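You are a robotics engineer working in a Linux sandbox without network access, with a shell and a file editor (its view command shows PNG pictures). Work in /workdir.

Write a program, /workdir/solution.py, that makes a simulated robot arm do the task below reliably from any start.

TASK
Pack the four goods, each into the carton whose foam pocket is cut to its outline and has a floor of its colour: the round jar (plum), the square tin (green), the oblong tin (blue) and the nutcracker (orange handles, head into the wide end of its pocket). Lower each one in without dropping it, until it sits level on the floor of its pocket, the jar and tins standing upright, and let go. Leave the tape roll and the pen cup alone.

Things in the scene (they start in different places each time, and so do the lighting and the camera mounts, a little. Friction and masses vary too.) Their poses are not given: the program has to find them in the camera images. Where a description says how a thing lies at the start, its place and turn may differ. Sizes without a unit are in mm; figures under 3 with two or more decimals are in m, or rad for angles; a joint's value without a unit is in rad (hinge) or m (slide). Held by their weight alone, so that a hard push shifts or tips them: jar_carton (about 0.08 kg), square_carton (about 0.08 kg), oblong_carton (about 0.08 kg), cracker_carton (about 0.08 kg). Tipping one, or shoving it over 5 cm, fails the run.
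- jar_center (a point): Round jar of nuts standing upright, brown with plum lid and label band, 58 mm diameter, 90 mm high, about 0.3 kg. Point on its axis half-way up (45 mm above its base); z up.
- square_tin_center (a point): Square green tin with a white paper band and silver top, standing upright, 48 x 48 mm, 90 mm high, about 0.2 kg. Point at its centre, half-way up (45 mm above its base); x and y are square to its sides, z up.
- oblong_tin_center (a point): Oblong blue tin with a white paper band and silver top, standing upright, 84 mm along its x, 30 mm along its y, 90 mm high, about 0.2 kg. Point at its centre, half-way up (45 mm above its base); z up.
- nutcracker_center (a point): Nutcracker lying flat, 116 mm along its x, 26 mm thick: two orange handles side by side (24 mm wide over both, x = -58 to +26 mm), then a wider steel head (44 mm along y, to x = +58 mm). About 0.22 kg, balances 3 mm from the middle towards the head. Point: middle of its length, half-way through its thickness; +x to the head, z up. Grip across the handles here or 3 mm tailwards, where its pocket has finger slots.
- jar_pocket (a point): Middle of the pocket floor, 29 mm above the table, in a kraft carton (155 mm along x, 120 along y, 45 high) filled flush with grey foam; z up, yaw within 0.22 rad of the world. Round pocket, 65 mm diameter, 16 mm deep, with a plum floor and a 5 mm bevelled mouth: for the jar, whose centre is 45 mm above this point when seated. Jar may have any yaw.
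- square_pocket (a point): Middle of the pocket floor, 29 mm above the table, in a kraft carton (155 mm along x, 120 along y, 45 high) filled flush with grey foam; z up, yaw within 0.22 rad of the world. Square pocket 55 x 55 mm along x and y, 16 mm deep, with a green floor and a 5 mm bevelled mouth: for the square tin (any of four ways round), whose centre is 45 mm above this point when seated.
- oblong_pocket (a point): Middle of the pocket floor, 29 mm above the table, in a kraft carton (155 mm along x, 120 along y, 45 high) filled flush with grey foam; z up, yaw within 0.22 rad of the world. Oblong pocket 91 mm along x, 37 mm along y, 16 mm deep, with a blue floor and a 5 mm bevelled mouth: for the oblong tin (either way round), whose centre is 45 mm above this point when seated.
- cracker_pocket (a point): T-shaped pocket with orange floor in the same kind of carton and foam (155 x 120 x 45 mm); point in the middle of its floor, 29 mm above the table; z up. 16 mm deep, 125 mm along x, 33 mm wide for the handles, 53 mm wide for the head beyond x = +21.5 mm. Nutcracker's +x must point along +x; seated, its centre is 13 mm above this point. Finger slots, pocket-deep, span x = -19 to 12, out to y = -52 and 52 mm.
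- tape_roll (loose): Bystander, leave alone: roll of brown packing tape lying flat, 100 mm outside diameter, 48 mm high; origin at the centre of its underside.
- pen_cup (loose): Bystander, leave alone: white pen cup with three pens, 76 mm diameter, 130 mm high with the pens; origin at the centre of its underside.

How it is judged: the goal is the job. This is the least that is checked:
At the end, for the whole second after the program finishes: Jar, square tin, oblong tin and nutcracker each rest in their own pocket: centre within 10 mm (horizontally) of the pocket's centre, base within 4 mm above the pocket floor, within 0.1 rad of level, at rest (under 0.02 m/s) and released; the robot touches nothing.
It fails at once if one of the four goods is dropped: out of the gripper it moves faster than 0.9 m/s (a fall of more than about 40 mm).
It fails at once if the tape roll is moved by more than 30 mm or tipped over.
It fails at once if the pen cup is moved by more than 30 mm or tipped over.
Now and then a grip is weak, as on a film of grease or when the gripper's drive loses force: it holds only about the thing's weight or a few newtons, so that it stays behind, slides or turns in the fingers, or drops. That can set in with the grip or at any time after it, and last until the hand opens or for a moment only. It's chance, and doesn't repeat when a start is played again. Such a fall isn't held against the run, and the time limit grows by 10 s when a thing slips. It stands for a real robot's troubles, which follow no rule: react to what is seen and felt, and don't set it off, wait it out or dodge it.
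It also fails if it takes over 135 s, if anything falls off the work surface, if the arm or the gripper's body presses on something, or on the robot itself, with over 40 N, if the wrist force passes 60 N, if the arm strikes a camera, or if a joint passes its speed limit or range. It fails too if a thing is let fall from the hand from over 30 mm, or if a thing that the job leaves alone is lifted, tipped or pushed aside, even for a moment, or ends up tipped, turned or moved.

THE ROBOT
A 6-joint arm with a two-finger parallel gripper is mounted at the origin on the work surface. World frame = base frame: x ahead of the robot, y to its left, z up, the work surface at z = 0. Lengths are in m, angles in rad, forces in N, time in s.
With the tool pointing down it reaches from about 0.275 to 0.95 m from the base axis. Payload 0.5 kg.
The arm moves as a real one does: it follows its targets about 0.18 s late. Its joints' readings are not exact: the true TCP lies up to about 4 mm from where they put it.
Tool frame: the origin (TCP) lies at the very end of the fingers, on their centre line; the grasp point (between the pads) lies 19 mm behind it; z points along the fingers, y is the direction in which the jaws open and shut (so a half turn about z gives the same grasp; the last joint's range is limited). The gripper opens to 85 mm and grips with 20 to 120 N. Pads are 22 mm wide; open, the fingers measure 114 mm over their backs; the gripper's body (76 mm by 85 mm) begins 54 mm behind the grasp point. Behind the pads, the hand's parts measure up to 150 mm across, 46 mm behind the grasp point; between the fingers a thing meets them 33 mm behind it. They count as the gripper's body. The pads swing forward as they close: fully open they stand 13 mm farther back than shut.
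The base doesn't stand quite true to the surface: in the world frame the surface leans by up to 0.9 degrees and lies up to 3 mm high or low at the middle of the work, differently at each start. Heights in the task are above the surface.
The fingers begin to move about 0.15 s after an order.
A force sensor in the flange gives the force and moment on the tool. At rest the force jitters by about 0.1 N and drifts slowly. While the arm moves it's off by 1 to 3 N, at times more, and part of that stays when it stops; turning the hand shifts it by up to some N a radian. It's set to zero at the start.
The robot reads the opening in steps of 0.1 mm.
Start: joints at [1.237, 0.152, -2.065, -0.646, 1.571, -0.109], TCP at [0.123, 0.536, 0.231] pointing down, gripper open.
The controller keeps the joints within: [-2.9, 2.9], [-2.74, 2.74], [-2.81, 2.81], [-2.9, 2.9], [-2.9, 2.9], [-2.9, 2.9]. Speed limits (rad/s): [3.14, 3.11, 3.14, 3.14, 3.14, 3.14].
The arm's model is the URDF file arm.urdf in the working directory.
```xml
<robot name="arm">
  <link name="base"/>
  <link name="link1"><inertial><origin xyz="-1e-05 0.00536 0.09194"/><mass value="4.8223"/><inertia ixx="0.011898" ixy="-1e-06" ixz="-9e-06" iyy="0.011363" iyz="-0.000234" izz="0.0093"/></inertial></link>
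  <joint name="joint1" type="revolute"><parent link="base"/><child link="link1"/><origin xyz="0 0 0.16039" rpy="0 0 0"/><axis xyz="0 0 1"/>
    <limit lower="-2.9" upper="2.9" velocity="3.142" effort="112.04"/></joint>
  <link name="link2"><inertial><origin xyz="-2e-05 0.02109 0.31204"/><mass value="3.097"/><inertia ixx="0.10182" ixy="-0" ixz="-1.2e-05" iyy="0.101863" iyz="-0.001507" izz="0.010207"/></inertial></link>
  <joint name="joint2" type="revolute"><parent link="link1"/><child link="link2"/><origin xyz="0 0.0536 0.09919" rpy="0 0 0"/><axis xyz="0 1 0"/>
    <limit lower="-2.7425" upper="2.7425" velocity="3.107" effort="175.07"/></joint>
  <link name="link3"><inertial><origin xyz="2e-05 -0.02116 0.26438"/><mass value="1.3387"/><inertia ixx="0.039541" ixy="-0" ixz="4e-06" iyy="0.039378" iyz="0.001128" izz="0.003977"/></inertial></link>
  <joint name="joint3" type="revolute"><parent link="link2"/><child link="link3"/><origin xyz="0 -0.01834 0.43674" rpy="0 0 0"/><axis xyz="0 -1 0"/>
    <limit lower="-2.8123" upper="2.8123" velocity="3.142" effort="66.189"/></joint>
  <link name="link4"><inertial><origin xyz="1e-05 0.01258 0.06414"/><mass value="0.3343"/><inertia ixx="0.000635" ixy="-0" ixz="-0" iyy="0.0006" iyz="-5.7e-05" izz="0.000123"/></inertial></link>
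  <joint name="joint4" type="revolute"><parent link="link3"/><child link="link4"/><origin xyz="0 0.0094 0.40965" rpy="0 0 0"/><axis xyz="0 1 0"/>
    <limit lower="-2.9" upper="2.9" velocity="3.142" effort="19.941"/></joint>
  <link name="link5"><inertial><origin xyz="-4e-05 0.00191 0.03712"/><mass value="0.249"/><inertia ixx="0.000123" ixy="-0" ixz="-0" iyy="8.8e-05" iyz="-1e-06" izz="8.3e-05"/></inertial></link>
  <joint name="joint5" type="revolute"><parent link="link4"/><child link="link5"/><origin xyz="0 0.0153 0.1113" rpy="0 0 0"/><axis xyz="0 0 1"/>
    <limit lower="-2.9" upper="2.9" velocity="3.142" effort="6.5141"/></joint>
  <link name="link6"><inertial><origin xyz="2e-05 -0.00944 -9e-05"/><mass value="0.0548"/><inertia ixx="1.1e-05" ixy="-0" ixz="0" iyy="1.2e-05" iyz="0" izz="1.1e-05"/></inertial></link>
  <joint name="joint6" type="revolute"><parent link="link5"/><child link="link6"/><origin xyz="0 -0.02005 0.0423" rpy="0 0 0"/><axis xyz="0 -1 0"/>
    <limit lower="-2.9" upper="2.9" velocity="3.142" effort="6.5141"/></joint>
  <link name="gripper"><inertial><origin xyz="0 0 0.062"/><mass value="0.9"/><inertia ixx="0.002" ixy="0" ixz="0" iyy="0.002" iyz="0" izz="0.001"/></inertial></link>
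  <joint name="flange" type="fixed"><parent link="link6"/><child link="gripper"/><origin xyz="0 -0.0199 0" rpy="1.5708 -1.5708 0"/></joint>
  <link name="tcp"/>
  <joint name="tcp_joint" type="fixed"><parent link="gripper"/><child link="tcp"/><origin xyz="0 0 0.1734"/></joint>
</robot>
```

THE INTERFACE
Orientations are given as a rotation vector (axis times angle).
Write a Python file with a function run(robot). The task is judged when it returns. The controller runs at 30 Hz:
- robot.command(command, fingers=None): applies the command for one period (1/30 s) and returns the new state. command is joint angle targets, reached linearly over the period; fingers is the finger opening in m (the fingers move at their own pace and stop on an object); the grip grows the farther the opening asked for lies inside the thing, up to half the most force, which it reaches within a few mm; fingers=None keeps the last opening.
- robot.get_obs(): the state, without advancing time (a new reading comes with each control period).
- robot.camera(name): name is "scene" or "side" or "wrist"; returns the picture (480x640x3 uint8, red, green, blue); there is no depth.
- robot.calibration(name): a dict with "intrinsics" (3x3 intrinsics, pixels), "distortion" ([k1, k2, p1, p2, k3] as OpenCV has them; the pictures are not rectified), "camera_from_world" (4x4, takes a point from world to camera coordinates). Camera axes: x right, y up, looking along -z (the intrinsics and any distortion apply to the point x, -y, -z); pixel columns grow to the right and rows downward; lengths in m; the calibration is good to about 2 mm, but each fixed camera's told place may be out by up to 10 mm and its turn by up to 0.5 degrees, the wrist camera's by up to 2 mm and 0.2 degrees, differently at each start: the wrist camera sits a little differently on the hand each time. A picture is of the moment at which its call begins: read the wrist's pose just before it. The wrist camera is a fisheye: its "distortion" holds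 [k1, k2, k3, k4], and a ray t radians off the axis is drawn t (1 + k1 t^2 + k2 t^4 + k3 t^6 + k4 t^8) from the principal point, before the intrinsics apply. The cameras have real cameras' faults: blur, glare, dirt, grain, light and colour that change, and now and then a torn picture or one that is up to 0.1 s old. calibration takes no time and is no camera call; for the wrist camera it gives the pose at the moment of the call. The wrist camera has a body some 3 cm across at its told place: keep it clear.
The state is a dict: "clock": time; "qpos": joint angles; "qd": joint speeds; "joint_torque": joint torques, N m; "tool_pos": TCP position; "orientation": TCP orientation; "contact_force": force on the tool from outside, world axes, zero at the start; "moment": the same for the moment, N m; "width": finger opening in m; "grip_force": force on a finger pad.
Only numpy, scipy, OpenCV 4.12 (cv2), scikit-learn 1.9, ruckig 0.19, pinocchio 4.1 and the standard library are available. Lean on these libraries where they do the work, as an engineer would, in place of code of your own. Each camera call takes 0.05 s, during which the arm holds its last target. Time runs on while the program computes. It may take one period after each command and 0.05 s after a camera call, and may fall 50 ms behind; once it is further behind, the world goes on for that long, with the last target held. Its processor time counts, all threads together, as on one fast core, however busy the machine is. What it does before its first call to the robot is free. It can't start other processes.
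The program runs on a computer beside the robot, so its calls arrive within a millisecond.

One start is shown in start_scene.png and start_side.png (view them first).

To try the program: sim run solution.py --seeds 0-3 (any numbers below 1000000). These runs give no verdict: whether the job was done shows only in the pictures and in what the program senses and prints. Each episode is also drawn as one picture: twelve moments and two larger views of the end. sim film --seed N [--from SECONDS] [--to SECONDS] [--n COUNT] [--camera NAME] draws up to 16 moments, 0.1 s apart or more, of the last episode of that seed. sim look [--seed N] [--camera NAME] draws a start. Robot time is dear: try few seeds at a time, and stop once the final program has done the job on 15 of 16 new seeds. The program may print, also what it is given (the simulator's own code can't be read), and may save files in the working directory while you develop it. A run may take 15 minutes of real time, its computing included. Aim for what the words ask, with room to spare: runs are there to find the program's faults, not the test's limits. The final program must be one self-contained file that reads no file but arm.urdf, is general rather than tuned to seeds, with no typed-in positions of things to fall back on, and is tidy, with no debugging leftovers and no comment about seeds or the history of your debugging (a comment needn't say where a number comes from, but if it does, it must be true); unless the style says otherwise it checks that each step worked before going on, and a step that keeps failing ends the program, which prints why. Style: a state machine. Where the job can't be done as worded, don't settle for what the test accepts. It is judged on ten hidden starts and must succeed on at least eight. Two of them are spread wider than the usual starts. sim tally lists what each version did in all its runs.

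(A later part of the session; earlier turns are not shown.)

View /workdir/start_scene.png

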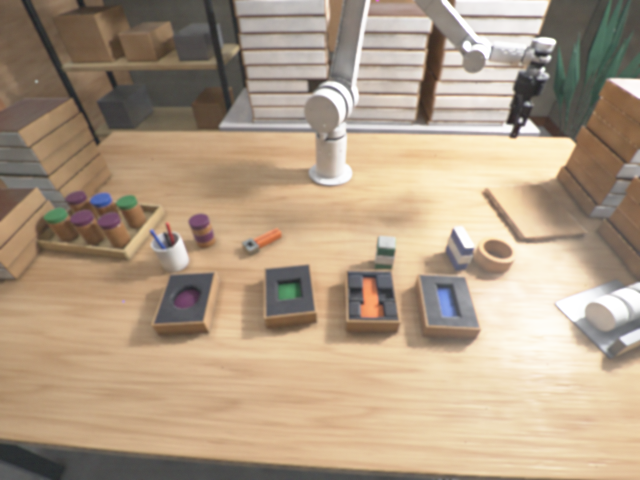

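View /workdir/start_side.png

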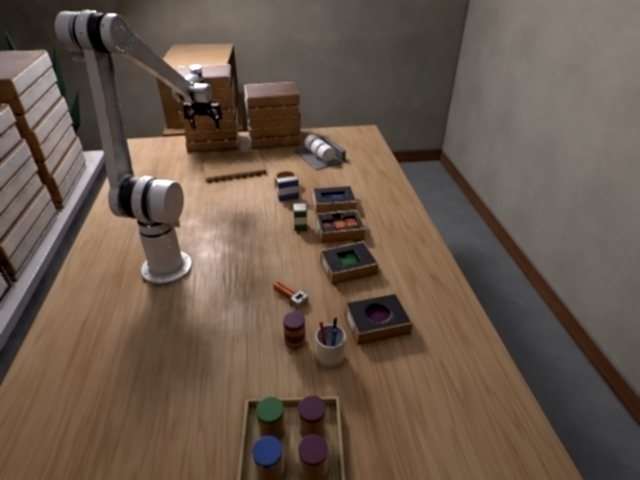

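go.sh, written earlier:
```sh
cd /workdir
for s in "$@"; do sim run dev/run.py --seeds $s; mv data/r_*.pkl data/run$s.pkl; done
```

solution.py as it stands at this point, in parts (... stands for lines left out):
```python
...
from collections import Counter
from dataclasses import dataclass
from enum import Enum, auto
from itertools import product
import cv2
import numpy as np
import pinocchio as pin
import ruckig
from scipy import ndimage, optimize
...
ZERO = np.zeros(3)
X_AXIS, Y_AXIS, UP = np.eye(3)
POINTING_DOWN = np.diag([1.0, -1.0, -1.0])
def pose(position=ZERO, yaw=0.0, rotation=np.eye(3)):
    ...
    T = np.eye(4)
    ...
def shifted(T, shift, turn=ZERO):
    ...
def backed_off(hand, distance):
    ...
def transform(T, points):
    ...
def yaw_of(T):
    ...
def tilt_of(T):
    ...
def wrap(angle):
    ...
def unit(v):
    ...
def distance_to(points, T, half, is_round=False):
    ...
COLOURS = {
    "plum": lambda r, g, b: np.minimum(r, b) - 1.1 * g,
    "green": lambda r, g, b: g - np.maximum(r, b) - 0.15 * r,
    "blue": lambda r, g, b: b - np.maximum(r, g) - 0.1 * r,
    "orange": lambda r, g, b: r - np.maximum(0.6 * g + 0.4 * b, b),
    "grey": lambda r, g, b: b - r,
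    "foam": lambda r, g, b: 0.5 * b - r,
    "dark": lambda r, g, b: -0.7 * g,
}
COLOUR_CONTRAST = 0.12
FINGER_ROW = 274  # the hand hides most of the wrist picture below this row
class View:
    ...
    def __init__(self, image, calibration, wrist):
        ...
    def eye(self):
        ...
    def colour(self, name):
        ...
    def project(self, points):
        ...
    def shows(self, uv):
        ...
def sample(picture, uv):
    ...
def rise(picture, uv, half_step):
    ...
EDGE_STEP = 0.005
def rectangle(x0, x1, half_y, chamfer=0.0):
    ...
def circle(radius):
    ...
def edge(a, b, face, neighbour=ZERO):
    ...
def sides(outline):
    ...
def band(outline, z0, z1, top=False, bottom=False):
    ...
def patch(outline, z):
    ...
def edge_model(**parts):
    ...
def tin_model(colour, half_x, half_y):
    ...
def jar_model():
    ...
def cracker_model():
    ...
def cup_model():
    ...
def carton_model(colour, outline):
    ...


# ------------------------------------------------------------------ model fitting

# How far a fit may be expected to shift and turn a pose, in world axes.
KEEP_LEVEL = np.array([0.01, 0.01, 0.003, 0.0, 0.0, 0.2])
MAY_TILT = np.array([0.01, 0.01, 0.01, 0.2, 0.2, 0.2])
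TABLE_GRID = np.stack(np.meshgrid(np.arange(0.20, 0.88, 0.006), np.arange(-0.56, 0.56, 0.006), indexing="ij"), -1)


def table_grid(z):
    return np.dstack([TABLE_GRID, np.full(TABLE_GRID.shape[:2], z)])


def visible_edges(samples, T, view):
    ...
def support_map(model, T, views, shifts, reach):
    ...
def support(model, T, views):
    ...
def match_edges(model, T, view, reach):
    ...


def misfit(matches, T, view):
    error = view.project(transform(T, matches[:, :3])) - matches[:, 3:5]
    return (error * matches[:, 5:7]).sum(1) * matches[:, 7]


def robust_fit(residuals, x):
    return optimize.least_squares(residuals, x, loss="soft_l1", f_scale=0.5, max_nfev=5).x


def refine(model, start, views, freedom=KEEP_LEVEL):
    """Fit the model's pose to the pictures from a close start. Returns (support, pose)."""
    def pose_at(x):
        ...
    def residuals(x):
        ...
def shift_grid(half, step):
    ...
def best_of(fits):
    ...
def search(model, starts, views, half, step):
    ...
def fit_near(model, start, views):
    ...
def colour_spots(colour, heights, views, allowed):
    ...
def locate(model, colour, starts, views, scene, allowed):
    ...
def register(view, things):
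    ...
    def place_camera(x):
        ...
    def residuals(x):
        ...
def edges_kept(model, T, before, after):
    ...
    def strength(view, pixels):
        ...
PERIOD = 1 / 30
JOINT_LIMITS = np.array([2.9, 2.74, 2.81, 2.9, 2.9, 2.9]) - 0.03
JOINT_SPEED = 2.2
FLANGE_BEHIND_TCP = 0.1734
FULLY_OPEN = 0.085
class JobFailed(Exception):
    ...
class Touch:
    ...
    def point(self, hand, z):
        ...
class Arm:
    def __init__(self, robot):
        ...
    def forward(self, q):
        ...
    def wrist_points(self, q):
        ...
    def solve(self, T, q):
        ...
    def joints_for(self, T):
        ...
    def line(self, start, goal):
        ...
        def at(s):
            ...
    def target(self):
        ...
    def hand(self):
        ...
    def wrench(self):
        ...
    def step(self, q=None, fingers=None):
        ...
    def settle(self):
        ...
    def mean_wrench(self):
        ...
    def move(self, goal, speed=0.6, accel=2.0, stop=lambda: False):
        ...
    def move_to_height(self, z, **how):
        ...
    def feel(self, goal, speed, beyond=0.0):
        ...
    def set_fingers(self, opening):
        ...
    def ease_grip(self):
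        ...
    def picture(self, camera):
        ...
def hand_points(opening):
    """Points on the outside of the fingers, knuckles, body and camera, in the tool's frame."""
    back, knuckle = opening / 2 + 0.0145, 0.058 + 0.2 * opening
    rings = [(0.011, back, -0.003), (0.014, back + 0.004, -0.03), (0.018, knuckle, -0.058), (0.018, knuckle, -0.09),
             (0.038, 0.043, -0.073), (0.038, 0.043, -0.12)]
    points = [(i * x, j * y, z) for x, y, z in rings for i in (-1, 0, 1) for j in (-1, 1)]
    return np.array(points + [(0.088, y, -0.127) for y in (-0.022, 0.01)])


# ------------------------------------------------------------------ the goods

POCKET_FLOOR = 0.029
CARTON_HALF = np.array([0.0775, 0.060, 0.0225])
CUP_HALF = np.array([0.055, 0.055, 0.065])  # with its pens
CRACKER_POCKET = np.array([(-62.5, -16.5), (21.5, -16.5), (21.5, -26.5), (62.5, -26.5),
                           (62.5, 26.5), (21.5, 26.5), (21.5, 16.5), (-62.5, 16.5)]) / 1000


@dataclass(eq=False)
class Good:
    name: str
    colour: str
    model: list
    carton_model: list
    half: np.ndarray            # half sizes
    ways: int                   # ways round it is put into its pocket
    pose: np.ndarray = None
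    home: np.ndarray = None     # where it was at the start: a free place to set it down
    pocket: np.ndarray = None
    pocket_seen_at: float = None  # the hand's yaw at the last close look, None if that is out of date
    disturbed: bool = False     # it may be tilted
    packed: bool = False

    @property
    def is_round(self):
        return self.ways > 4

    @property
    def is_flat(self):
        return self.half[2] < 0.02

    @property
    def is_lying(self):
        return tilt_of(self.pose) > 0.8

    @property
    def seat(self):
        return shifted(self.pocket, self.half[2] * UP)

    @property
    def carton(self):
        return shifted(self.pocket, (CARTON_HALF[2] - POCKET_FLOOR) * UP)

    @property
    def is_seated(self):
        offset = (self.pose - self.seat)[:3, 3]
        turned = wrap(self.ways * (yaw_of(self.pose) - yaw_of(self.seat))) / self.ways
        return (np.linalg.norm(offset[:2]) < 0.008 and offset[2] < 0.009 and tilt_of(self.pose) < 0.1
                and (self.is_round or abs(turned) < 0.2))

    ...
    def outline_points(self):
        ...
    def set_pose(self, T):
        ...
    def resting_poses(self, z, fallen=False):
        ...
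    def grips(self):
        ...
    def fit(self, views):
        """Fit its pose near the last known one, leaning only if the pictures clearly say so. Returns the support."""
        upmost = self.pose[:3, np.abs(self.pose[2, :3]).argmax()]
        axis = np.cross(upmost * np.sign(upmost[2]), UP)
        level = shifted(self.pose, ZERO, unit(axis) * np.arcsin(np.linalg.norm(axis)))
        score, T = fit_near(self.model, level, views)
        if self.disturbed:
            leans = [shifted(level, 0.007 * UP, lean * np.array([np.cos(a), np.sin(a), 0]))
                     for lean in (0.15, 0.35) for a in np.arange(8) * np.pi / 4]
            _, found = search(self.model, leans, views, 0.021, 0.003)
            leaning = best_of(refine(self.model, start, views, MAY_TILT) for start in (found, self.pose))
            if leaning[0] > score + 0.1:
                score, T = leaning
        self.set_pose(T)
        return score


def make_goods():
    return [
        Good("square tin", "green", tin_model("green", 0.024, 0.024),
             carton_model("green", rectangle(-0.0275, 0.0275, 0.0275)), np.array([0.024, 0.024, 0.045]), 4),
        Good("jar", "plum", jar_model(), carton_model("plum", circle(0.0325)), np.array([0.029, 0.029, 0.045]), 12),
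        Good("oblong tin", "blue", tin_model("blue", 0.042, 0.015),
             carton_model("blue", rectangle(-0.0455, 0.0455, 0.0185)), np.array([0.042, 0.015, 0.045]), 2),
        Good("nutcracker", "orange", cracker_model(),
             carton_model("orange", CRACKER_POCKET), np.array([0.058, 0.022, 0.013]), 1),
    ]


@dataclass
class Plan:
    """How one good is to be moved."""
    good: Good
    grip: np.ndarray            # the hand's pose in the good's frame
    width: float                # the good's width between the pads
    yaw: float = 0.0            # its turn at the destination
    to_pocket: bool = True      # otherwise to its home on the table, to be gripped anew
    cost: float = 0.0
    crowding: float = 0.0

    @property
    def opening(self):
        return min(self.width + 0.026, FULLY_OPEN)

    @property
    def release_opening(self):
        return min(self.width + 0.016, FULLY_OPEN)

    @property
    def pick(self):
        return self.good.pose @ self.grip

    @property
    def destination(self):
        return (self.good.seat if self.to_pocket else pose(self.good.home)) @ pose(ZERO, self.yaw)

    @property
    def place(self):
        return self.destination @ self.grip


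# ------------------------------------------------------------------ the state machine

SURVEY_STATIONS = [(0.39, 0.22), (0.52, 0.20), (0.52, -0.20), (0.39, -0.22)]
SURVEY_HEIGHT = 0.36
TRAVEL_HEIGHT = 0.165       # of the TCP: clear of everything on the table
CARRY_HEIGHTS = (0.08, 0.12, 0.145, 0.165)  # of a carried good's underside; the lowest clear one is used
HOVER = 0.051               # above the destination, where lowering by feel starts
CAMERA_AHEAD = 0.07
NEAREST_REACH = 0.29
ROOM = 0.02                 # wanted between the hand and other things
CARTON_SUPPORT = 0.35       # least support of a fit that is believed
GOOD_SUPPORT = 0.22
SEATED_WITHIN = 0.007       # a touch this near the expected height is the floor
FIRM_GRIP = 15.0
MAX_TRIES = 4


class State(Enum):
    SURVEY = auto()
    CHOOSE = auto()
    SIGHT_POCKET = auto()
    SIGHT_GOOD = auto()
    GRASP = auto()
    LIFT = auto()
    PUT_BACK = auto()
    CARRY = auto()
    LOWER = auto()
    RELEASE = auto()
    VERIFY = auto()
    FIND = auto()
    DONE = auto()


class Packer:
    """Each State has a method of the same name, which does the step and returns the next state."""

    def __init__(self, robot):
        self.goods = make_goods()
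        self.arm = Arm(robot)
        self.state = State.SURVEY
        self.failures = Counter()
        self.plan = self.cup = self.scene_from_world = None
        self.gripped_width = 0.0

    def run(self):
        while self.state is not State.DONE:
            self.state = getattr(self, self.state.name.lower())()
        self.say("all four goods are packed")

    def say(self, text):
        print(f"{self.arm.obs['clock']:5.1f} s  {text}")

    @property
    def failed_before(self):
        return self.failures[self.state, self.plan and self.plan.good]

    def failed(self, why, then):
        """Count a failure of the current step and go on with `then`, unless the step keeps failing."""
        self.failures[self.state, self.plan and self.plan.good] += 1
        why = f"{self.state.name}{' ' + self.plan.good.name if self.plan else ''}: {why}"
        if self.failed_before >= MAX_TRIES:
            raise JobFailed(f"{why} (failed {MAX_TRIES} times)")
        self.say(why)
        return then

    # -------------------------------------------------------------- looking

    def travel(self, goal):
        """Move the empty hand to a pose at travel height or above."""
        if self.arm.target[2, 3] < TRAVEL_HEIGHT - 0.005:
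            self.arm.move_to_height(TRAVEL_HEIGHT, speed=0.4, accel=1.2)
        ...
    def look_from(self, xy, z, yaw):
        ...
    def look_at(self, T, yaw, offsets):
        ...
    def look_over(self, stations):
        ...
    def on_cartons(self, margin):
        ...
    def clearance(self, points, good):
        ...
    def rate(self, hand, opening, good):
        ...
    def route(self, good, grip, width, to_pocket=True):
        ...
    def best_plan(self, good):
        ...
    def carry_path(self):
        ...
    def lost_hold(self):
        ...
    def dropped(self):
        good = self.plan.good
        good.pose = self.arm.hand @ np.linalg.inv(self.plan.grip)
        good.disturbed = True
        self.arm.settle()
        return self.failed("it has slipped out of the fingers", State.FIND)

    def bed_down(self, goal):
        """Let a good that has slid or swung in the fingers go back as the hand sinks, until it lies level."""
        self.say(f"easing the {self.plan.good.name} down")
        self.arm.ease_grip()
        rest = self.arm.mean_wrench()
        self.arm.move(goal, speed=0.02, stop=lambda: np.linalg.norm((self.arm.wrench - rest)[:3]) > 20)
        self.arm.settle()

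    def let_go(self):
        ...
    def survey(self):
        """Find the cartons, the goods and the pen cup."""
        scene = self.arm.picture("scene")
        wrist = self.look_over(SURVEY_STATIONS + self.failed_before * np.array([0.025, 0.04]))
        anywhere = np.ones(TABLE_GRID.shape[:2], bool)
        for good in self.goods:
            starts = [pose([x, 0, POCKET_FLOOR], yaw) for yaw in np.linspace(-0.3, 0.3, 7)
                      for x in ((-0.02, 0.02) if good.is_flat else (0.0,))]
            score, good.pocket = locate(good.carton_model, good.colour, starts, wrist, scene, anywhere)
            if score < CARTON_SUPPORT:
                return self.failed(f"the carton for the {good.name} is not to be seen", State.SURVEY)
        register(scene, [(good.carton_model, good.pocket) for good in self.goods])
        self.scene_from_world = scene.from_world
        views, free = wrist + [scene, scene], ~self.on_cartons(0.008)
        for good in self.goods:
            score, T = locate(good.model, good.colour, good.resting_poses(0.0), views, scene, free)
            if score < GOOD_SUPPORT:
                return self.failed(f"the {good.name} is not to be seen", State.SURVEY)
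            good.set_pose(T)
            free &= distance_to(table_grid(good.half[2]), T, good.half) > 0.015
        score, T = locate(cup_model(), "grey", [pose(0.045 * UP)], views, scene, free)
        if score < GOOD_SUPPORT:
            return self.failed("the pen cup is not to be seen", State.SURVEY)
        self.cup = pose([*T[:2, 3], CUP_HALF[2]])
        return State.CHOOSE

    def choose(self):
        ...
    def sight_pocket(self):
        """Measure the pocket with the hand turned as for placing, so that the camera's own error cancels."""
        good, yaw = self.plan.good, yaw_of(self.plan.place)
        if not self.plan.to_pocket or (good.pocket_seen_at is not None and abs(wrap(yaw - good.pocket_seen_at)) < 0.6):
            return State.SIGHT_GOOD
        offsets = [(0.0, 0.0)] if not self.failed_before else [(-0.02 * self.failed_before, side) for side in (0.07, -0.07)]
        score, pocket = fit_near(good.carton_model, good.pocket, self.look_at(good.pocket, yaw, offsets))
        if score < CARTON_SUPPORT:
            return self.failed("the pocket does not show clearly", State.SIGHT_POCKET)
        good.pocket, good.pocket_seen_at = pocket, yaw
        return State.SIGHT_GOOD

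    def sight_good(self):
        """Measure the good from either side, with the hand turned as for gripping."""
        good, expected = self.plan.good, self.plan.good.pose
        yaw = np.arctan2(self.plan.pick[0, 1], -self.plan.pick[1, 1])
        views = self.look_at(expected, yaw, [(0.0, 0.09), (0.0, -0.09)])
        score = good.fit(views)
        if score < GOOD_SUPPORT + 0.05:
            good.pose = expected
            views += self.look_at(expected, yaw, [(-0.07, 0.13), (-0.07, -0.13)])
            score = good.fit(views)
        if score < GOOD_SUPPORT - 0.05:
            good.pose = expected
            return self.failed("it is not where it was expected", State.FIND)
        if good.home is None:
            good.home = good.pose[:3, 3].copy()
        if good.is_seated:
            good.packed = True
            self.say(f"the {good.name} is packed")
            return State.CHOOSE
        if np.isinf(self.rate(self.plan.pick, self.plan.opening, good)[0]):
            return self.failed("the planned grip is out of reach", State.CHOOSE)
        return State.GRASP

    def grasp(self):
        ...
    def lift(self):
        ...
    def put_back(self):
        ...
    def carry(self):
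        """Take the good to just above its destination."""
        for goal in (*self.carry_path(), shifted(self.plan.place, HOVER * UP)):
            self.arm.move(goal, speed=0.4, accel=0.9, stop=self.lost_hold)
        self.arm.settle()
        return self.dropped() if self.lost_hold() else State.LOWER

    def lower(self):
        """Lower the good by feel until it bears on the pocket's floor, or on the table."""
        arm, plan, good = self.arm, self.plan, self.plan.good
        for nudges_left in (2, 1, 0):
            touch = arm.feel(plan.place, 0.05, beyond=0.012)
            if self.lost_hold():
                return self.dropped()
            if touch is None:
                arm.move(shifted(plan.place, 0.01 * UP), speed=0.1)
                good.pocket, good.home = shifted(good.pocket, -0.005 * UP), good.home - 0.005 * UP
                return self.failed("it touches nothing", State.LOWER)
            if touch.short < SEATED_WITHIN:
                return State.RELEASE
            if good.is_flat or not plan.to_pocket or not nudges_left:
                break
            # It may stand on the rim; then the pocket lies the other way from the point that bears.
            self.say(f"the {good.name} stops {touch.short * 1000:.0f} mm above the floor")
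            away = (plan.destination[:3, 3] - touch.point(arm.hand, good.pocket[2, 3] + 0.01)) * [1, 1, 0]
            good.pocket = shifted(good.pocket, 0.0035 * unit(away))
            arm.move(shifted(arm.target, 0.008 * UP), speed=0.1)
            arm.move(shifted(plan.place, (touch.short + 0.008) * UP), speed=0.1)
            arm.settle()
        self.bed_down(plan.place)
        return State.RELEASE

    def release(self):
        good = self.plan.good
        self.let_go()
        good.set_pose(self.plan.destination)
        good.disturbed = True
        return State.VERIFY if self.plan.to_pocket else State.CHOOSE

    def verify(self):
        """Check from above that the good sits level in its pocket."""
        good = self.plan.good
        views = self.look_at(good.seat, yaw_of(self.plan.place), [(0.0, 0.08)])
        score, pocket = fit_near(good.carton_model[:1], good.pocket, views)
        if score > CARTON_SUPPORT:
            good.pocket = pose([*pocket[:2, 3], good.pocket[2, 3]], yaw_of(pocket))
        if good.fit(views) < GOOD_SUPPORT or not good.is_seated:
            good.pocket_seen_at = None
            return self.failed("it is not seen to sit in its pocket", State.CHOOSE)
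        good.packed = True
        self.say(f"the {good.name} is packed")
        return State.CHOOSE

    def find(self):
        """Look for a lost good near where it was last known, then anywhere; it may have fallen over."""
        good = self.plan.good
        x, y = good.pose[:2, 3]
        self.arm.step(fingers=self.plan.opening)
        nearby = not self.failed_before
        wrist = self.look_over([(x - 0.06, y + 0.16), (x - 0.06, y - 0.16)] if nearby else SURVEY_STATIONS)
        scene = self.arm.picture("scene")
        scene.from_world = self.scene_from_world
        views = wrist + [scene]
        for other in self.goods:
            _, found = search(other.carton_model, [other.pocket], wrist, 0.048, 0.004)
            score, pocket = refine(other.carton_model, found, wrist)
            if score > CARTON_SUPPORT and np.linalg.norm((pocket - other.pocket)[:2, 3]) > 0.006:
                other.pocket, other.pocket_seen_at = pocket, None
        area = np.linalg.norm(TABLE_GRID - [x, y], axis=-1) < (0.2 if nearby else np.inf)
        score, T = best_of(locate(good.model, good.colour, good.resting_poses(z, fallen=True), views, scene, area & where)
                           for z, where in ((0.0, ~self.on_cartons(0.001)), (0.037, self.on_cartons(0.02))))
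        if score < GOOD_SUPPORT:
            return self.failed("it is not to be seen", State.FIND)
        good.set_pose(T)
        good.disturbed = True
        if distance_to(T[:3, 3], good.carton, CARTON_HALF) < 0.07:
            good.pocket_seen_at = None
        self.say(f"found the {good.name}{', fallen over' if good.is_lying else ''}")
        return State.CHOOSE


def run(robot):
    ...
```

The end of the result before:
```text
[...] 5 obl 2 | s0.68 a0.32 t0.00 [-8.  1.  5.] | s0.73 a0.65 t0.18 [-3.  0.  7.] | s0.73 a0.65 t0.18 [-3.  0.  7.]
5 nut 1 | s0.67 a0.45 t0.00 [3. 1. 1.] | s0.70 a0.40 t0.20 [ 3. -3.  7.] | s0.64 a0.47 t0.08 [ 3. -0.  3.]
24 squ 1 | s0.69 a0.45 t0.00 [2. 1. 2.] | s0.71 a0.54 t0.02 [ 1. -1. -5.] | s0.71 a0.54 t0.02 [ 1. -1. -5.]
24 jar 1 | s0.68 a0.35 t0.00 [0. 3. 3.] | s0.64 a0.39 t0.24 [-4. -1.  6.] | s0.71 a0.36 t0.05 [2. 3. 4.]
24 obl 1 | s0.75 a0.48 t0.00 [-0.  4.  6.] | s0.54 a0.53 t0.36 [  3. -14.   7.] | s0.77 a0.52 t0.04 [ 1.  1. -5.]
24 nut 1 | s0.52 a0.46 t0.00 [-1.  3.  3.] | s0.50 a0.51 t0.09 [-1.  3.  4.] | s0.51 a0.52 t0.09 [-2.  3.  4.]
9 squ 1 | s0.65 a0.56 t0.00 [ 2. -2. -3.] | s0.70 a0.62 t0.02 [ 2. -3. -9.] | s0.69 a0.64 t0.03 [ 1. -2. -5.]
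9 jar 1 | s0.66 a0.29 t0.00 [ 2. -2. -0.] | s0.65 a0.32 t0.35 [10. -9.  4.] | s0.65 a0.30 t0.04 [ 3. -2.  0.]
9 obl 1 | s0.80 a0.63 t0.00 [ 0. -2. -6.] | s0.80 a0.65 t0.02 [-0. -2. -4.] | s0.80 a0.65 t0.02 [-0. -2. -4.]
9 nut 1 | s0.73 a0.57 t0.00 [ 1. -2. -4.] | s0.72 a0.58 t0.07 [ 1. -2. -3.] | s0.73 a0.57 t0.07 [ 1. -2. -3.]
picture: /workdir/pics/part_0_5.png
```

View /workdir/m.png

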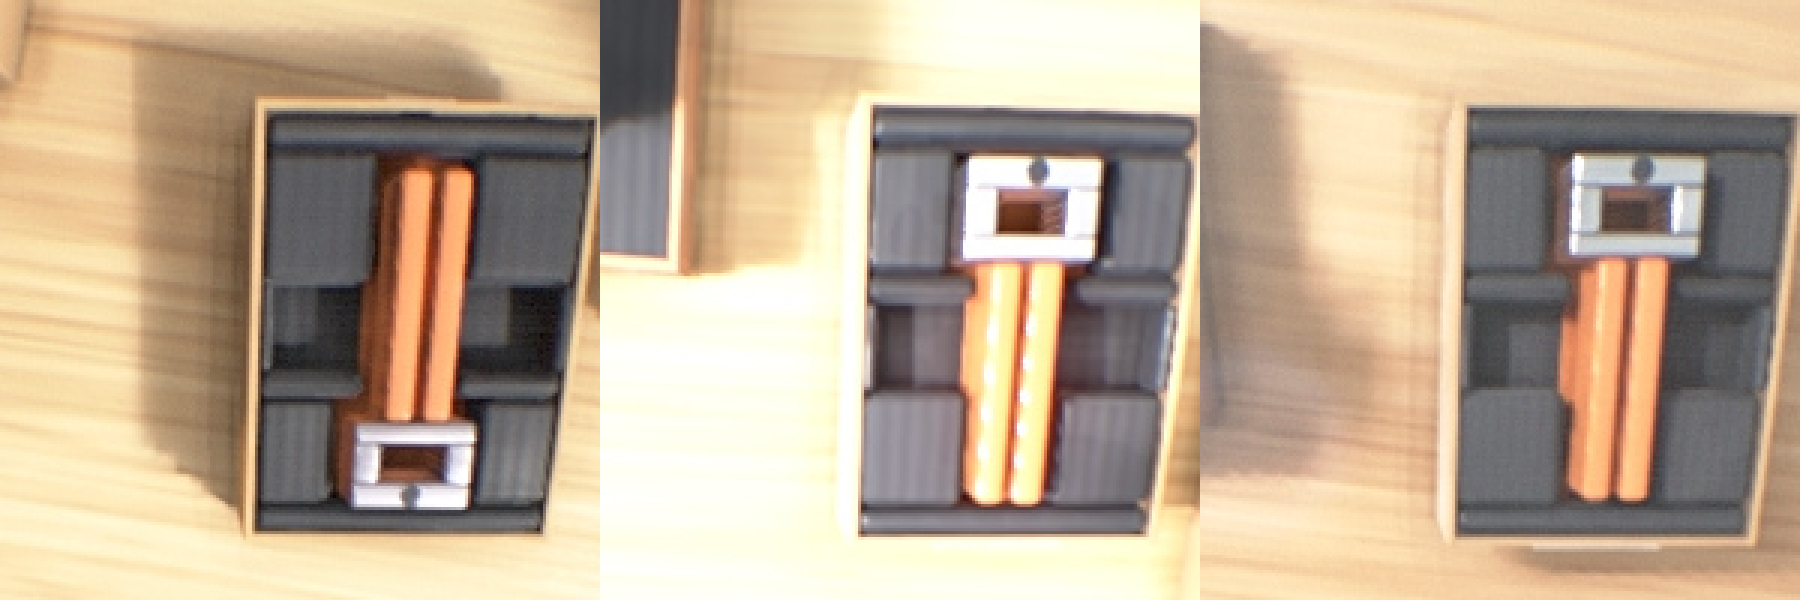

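```bash
cd /workdir; python -c "
import cv2
a=cv2.imread('pics/film_16_5.png')[860:1000,880:1060]
cv2.imwrite('m.png',cv2.resize(a,None,fx=6,fy=6,interpolation=cv2.INTER_CUBIC))"
```

View /workdir/m.png

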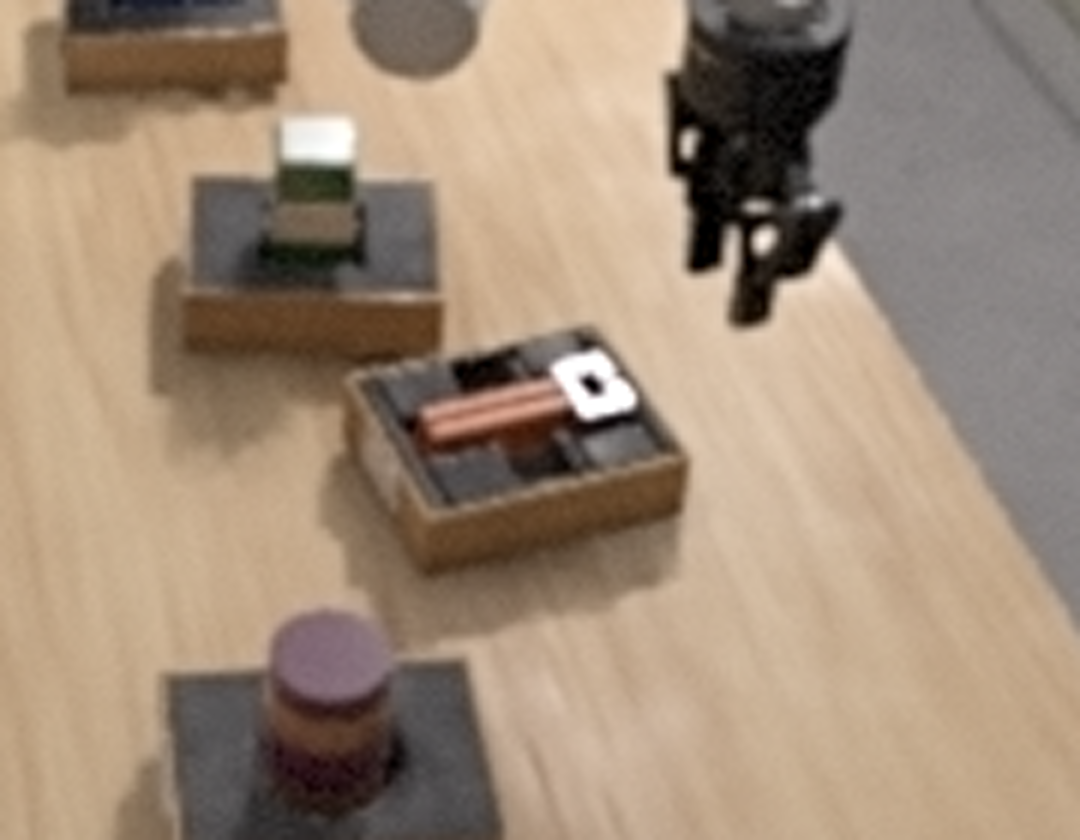

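```bash
cd /workdir; cat > dev/ed.py <<'E'
s=open('/workdir/solution.py').read()
def cut(a,b,new):
    global s
    i=s.index(a);j=s.index(b,i); s=s[:i]+new+s[j:]
def rep(a,b):
    global s
    assert s.count(a)==1,a; s=s.replace(a,b)
def save(): open('/workdir/solution.py','w').write(s)
E
cd dev; python - <<'E'
from ed import *
rep("def robust_fit(",'''def agreement(model, T, views):
    """A stricter score than support: the share of the model's edges found to within a pixel."""
    found, count = 0.0, 10.0
    for view in views:
        matches = match_edges(model, T, view, 2)
        weight = matches[:, 7]
        found += weight ** 2 @ np.exp(-(misfit(matches, T, view) / (weight + 1e-9)) ** 2)
        count += sum(visible_edges(samples, T, view)[3].sum() for _, samples in model)
    return found / count


def robust_fit(''')
cut("            leaning = best_of(refine(self.model, start","        self.set_pose(T)",'''            fits = [refine(self.model, start, views, MAY_TILT) for start in (found, T, self.pose)]
            best, leaning = best_of((agreement(self.model, fit[1], views), fit) for fit in fits)
            off_level = np.arccos(min(np.abs(leaning[1][2, :3]).max(), 1.0))
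            if off_level > 0.1 and best > agreement(self.model, T, views) + 0.07:
                score, T = leaning
''')
rep("np.linalg.norm(offset[:2]) < 0.008 and offset[2] < 0.009","np.linalg.norm(offset[:2]) < 0.0075 and offset[2] < 0.0065")
rep("np.arange(-0.56, 0.56, 0.006)","np.arange(-0.66, 0.66, 0.006)")
rep("        anywhere = np.ones(TABLE_GRID.shape[:2], bool)\n","")
rep("starts, wrist, scene, anywhere)","starts, wrist, scene, WORK_AREA)")
rep("good.resting_poses(0.0), views, scene, free)","good.resting_poses(0.0), views, scene, free & WORK_AREA)")
rep("SURVEY_HEIGHT = 0.36\n","SURVEY_HEIGHT = 0.36\nWORK_AREA = np.abs(TABLE_GRID[..., 1]) < 0.54  # where goods and cartons are looked for\n")
rep("area = np.linalg.norm(TABLE_GRID - [x, y], axis=-1) < (0.2 if nearby else np.inf)","area = np.linalg.norm(TABLE_GRID - [x, y], axis=-1) < 0.2 if nearby else WORK_AREA")
cut("    def lower(self)","    def find(self)",'''    def lower(self):
        """Lower the good by feel until it bears on the pocket's floor, or on the table."""
        plan, good = self.plan, self.plan.good
        touch = self.arm.feel(plan.place, 0.05, beyond=0.012)
        if self.lost_hold():
            return self.dropped()
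        if touch is None:
            self.arm.move(shifted(plan.place, 0.01 * UP), speed=0.1)
            good.pocket, good.home = shifted(good.pocket, -0.005 * UP), good.home - 0.005 * UP
            return self.failed("it touches nothing", State.LOWER)
        plan.went_smoothly = touch.short < SEATED_WITHIN
        if not plan.went_smoothly:
            self.say(f"the {good.name} stops {touch.short * 1000:.0f} mm short")
            if plan.to_pocket and not good.is_flat:
                touch = self.work_off_rim(touch)
            if touch.short >= SEATED_WITHIN:
                self.bed_down(plan.place)
        return State.RELEASE

    def release(self):
        good = self.plan.good
        self.let_go()
        good.set_pose(self.plan.destination)
        good.disturbed = True
        return State.VERIFY if self.plan.to_pocket else State.CHOOSE

    def verify(self):
        """Check from above that the good sits level in its pocket; in any doubt, from both sides."""
        good, views = self.plan.good, []
        for side in (0.08, -0.08):
            views += self.look_at(good.seat, yaw_of(self.plan.place), [(0.0, side)])
            if self.plan.went_smoothly or len(views) == 2:
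                good.fit_carton(views)
                good.set_pose(good.seat @ pose(ZERO, self.plan.yaw))
                if good.fit(views) > GOOD_SUPPORT and good.is_seated:
                    return self.packed()
        return self.failed("it is not seen to sit in its pocket", State.CHOOSE)

''')
rep("    def bed_down(",'''    def work_off_rim(self, touch):
        """Step the good away from the point that bears, and leave it where it sinks deepest. Returns that touch."""
        def step_to(pocket):
            good.pocket = pocket
            arm.move(shifted(arm.target, 0.009 * UP), speed=0.1)
            arm.move(shifted(plan.place, (arm.target - plan.place)[2, 3] * UP), speed=0.1)
            arm.settle()
            return arm.feel(plan.place, 0.03) or Touch(0.0, ZERO, ZERO)

        arm, plan, good = self.arm, self.plan, self.plan.good
        best, best_pocket = touch, good.pocket
        for _ in range(3):
            away = (plan.destination[:3, 3] - touch.point(arm.hand, good.pocket[2, 3] + 0.01)) * [1, 1, 0]
            touch = step_to(shifted(good.pocket, 0.0035 * unit(away)))
            if touch.short < best.short - 0.0015:
                best, best_pocket = touch, good.pocket
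            if touch.short < SEATED_WITHIN or touch.short > best.short + 0.0015:
                break
        return touch if touch is best else step_to(best_pocket)

    def bed_down(''')
rep('''        if good.is_seated:
            good.packed = True
            self.say(f"the {good.name} is packed")
            return State.CHOOSE
''','''        if good.is_by_carton:
            good.fit_carton(views)
            if good.is_seated:
                return self.packed()
''')
rep("    # -------------------------------------------------------------- looking",'''    def packed(self):
        self.plan.good.packed = True
        self.say(f"the {self.plan.good.name} is packed")
        return State.CHOOSE

    # -------------------------------------------------------------- looking''')
rep('''        if distance_to(T[:3, 3], good.carton, CARTON_HALF) < 0.07:
            good.pocket_seen_at = None
''','')
rep('''    @property
    def is_seated''','''    @property
    def is_by_carton(self):
        return distance_to(self.pose[:3, 3], self.carton, CARTON_HALF) < 0.04

    @property
    def is_seated''')
rep('''        self.set_pose(T)
        return score
''','''        self.set_pose(T)
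        return score

    def fit_carton(self, views):
        """Follow the carton by its foam alone, for when the good hides the pocket."""
        score, pocket = fit_near(self.carton_model[:1], self.pocket, views)
        if score > CARTON_SUPPORT:
            self.pocket = pocket if len(views) > 1 else pose([*pocket[:2, 3], self.pocket[2, 3]], yaw_of(pocket))
''')
rep("CARTON_SUPPORT = 0.35       # least support of a fit that is believed\nGOOD_SUPPORT = 0.22\n","")
rep("TABLE_GRID = np.stack","# The least support at which a fit is believed.\nCARTON_SUPPORT = 0.35\nGOOD_SUPPORT = 0.22\nTABLE_GRID = np.stack")
rep("    crowding: float = 0.0\n","    crowding: float = 0.0       # how much room the hand lacks at the pick\n    went_smoothly: bool = False  # the good first touched at the expected height\n")
rep('''        if not self.plan.to_pocket or (good.pocket_seen_at is not None and abs(wrap(yaw - good.pocket_seen_at)) < 0.6):
''','''        seen = good.pocket_seen_at is not None and abs(wrap(yaw - good.pocket_seen_at)) < 0.6
        if seen or not self.plan.to_pocket or (good.disturbed and good.is_by_carton):
''')
save()
E
cat > layer.py <<'E'

# test aid: lay the named goods on their side first, then let the program look for them
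_route=Packer.best_plan; _rel=Packer.release; _carry=Packer.carry
_laid=set()
class LayPlan(Plan):
    @property
    def destination(self): return self.dest
def best_plan(self,g):
    if g.name not in LAY: return None
    if g in _laid: return _route(self,g)
    best=None
    for p in (0.8,-0.8):
      for turn in ((0,np.pi) if g.ways==2 else np.arange(4)*np.pi/2):
        G=backed_off(pose(0.023*UP,turn,pin.exp3(p*Y_AXIS)@POINTING_DOWN),max(.72*g.half[0]+.0153-.046,-.012))
        a=self.rate(g.pose@G,.08,g)[0]
        for yaw in np.arange(12)*np.pi/6+.2:
            D=pose([*SPOT[g.name],g.pose[2,3]-.045+g.half[0]],yaw,pin.exp3(-np.sign(p)*np.pi/2*Y_AXIS)@pin.exp3(-turn*UP))
            c=a+self.rate(D@G,.08,g)[0]
            if best is None or c<best.cost: best=LayPlan(g,G,2*g.half[1],0,False,c); best.dest=D
    return best
def release(self):
    g=self.plan.good; r=_rel(self)
    if g in _laid: return r
    _laid.add(g); print('laid',g.pose.round(3)); g.pose=pose(g.pose[:3,3]+[.03,-.03,0]); return State.FIND
Packer.best_plan=best_plan; Packer.release=release
E
cd ..; (cat solution.py dev/layer.py; echo 'LAY=["square tin","jar"];SPOT={"square tin":(.40,.22),"jar":(.40,-.26)}'; cat dev/rec.py) > dev/run.py; bash dev/go.sh 1
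```

```text
seed 1: ran (122.9 s, 6.52 s of it while the program computed)
  peaks (forces smoothed over 0.04 s; joint_speed as a share of its limit): {'wrist_N': 12.6, 'joint_speed': 0.88}
  printed:
      5.8 s     .SURVEY green 0.92 [686 -91  28] plum 0.84 [652 275  30] blue 0.90 [648 108  28] orange 0.95 [ 601 -299   29] green 0.76 [341 347  53] plum 0.84 [ 351 -300   49] blue 0.73 [410 -98  50] orange 0.74 [417 164  17] grey 0.89 [ 443 -442   47]
     12.9 s     .SIGHT_GOOD near 0.74 [-2.5 -2.8 -6.6]
     19.2 s     .LIFT kept 1.00 z 0.140 crowd 0.000 cost 1.3 q6 -0.6
     21.6 s     .CARRY z 0.140 crowd 0.000 cost 1.3 q6 -0.6
     22.8 s  the square tin stops 20 mm short
     22.8 s  easing the square tin down
     24.8 s     .LOWER touch 20.1 F[-3.2  1.3 14.7]
    laid [[-0.    -0.98  -0.199  0.4  ]
     [ 0.    -0.199  0.98   0.22 ]
     [-1.     0.     0.     0.032]
     [ 0.     0.     0.     1.   ]]
     29.8 s  found the square tin, fallen over
     29.8 s     .FIND green 0.76 [396 226  37] LYING green 0.23 [606 257  62] LYING
     33.8 s     .SIGHT_GOOD near 0.54 [-1.8 -2.   2.1] tilt 1.93 0.86 [0.397 0.217 0.035]
     40.1 s     .LIFT kept 1.00 z 0.106 crowd 0.000 cost 10.9 q6 -0.6
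     43.1 s     .CARRY z 0.106 crowd 0.000 cost 10.9 q6 -0.6
     45.2 s     .LOWER touch 0.6 F[-1.  -1.9  8.7]
     48.8 s     .SIGHT_POCKET near 0.91 [ 1.6 -0.2 -1.1]
     51.8 s     .SIGHT_GOOD near 0.74 [-3.5 -1.7  0.9]
     57.7 s     .LIFT kept 1.00 z 0.129 crowd 0.000 cost 0.0 q6 0.2
     60.2 s     .CARRY z 0.129 crowd 0.000 cost 0.0 q6 0.2
     62.3 s     .LOWER touch 1.2 F[-1.9  0.9  8. ]
     64.9 s  the square tin is packed
     64.9 s     .VERIFY near 0.90 [-0.3 -0.3  0.2] near 0.65 [1.5 2.  0. ]
     68.5 s     .SIGHT_GOOD near 0.73 [ 4.9 -4.1 -2.3]
     74.7 s     .LIFT kept 0.96 z 0.141 crowd 0.000 cost 1.6 q6 2.2
     77.8 s     .CARRY z 0.141 crowd 0.000 cost 1.6 q6 2.2
     80.2 s     .LOWER touch -3.0 F[-0.8  1.3  8.7]
    laid [[-0.    -0.318 -0.948  0.4  ]
     [ 0.    -0.948  0.318 -0.26 ]
     [-1.     0.     0.     0.033]
     [ 0.     0.     0.     1.   ]]
     85.6 s  found the jar, fallen over
     85.6 s     .FIND plum 0.86 [ 398 -258   32] LYING plum 0.28 [ 587 -287   70] LYING
     89.7 s     .SIGHT_GOOD near 0.86 [ 1.1 -1.  -3.1] tilt 1.57 0.86 [ 0.4   -0.259  0.029]
     96.2 s     .LIFT kept 0.94 z 0.101 crowd 0.000 cost 11.2 q6 -0.4
     99.0 s     .CARRY z 0.101 crowd 0.000 cost 11.2 q6 -0.4
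    100.9 s     .LOWER touch 2.6 F[-1.   2.8 14.3]
    104.5 s     .SIGHT_POCKET near 0.88 [ 0.2  0.2 -3.4]
    107.5 s     .SIGHT_GOOD near 0.74 [ 2.3  0.3 -0.1]
    113.4 s     .LIFT kept 0.96 z 0.169 crowd 0.000 cost 0.0 q6 0.2
    116.6 s     .CARRY z 0.169 crowd 0.000 cost 0.0 q6 0.2
    118.7 s     .LOWER touch 0.3 F[-1.1 -1.5  7.5]
    121.2 s  the jar is packed
    121.2 s     .VERIFY near 0.80 [-0.1  0.3 -0. ] near 0.65 [ 0.2  0.6 -2. ]
    Stopped: there is no way to grip the oblong tin
    grips [(17.4, 0), (38.3, 66), (55.9, 63), (72.9, 66), (94.4, 64), (111.5, 63)]
seed 1 drawn, picture: /workdir/pics/film_17_1.png
1 run
```

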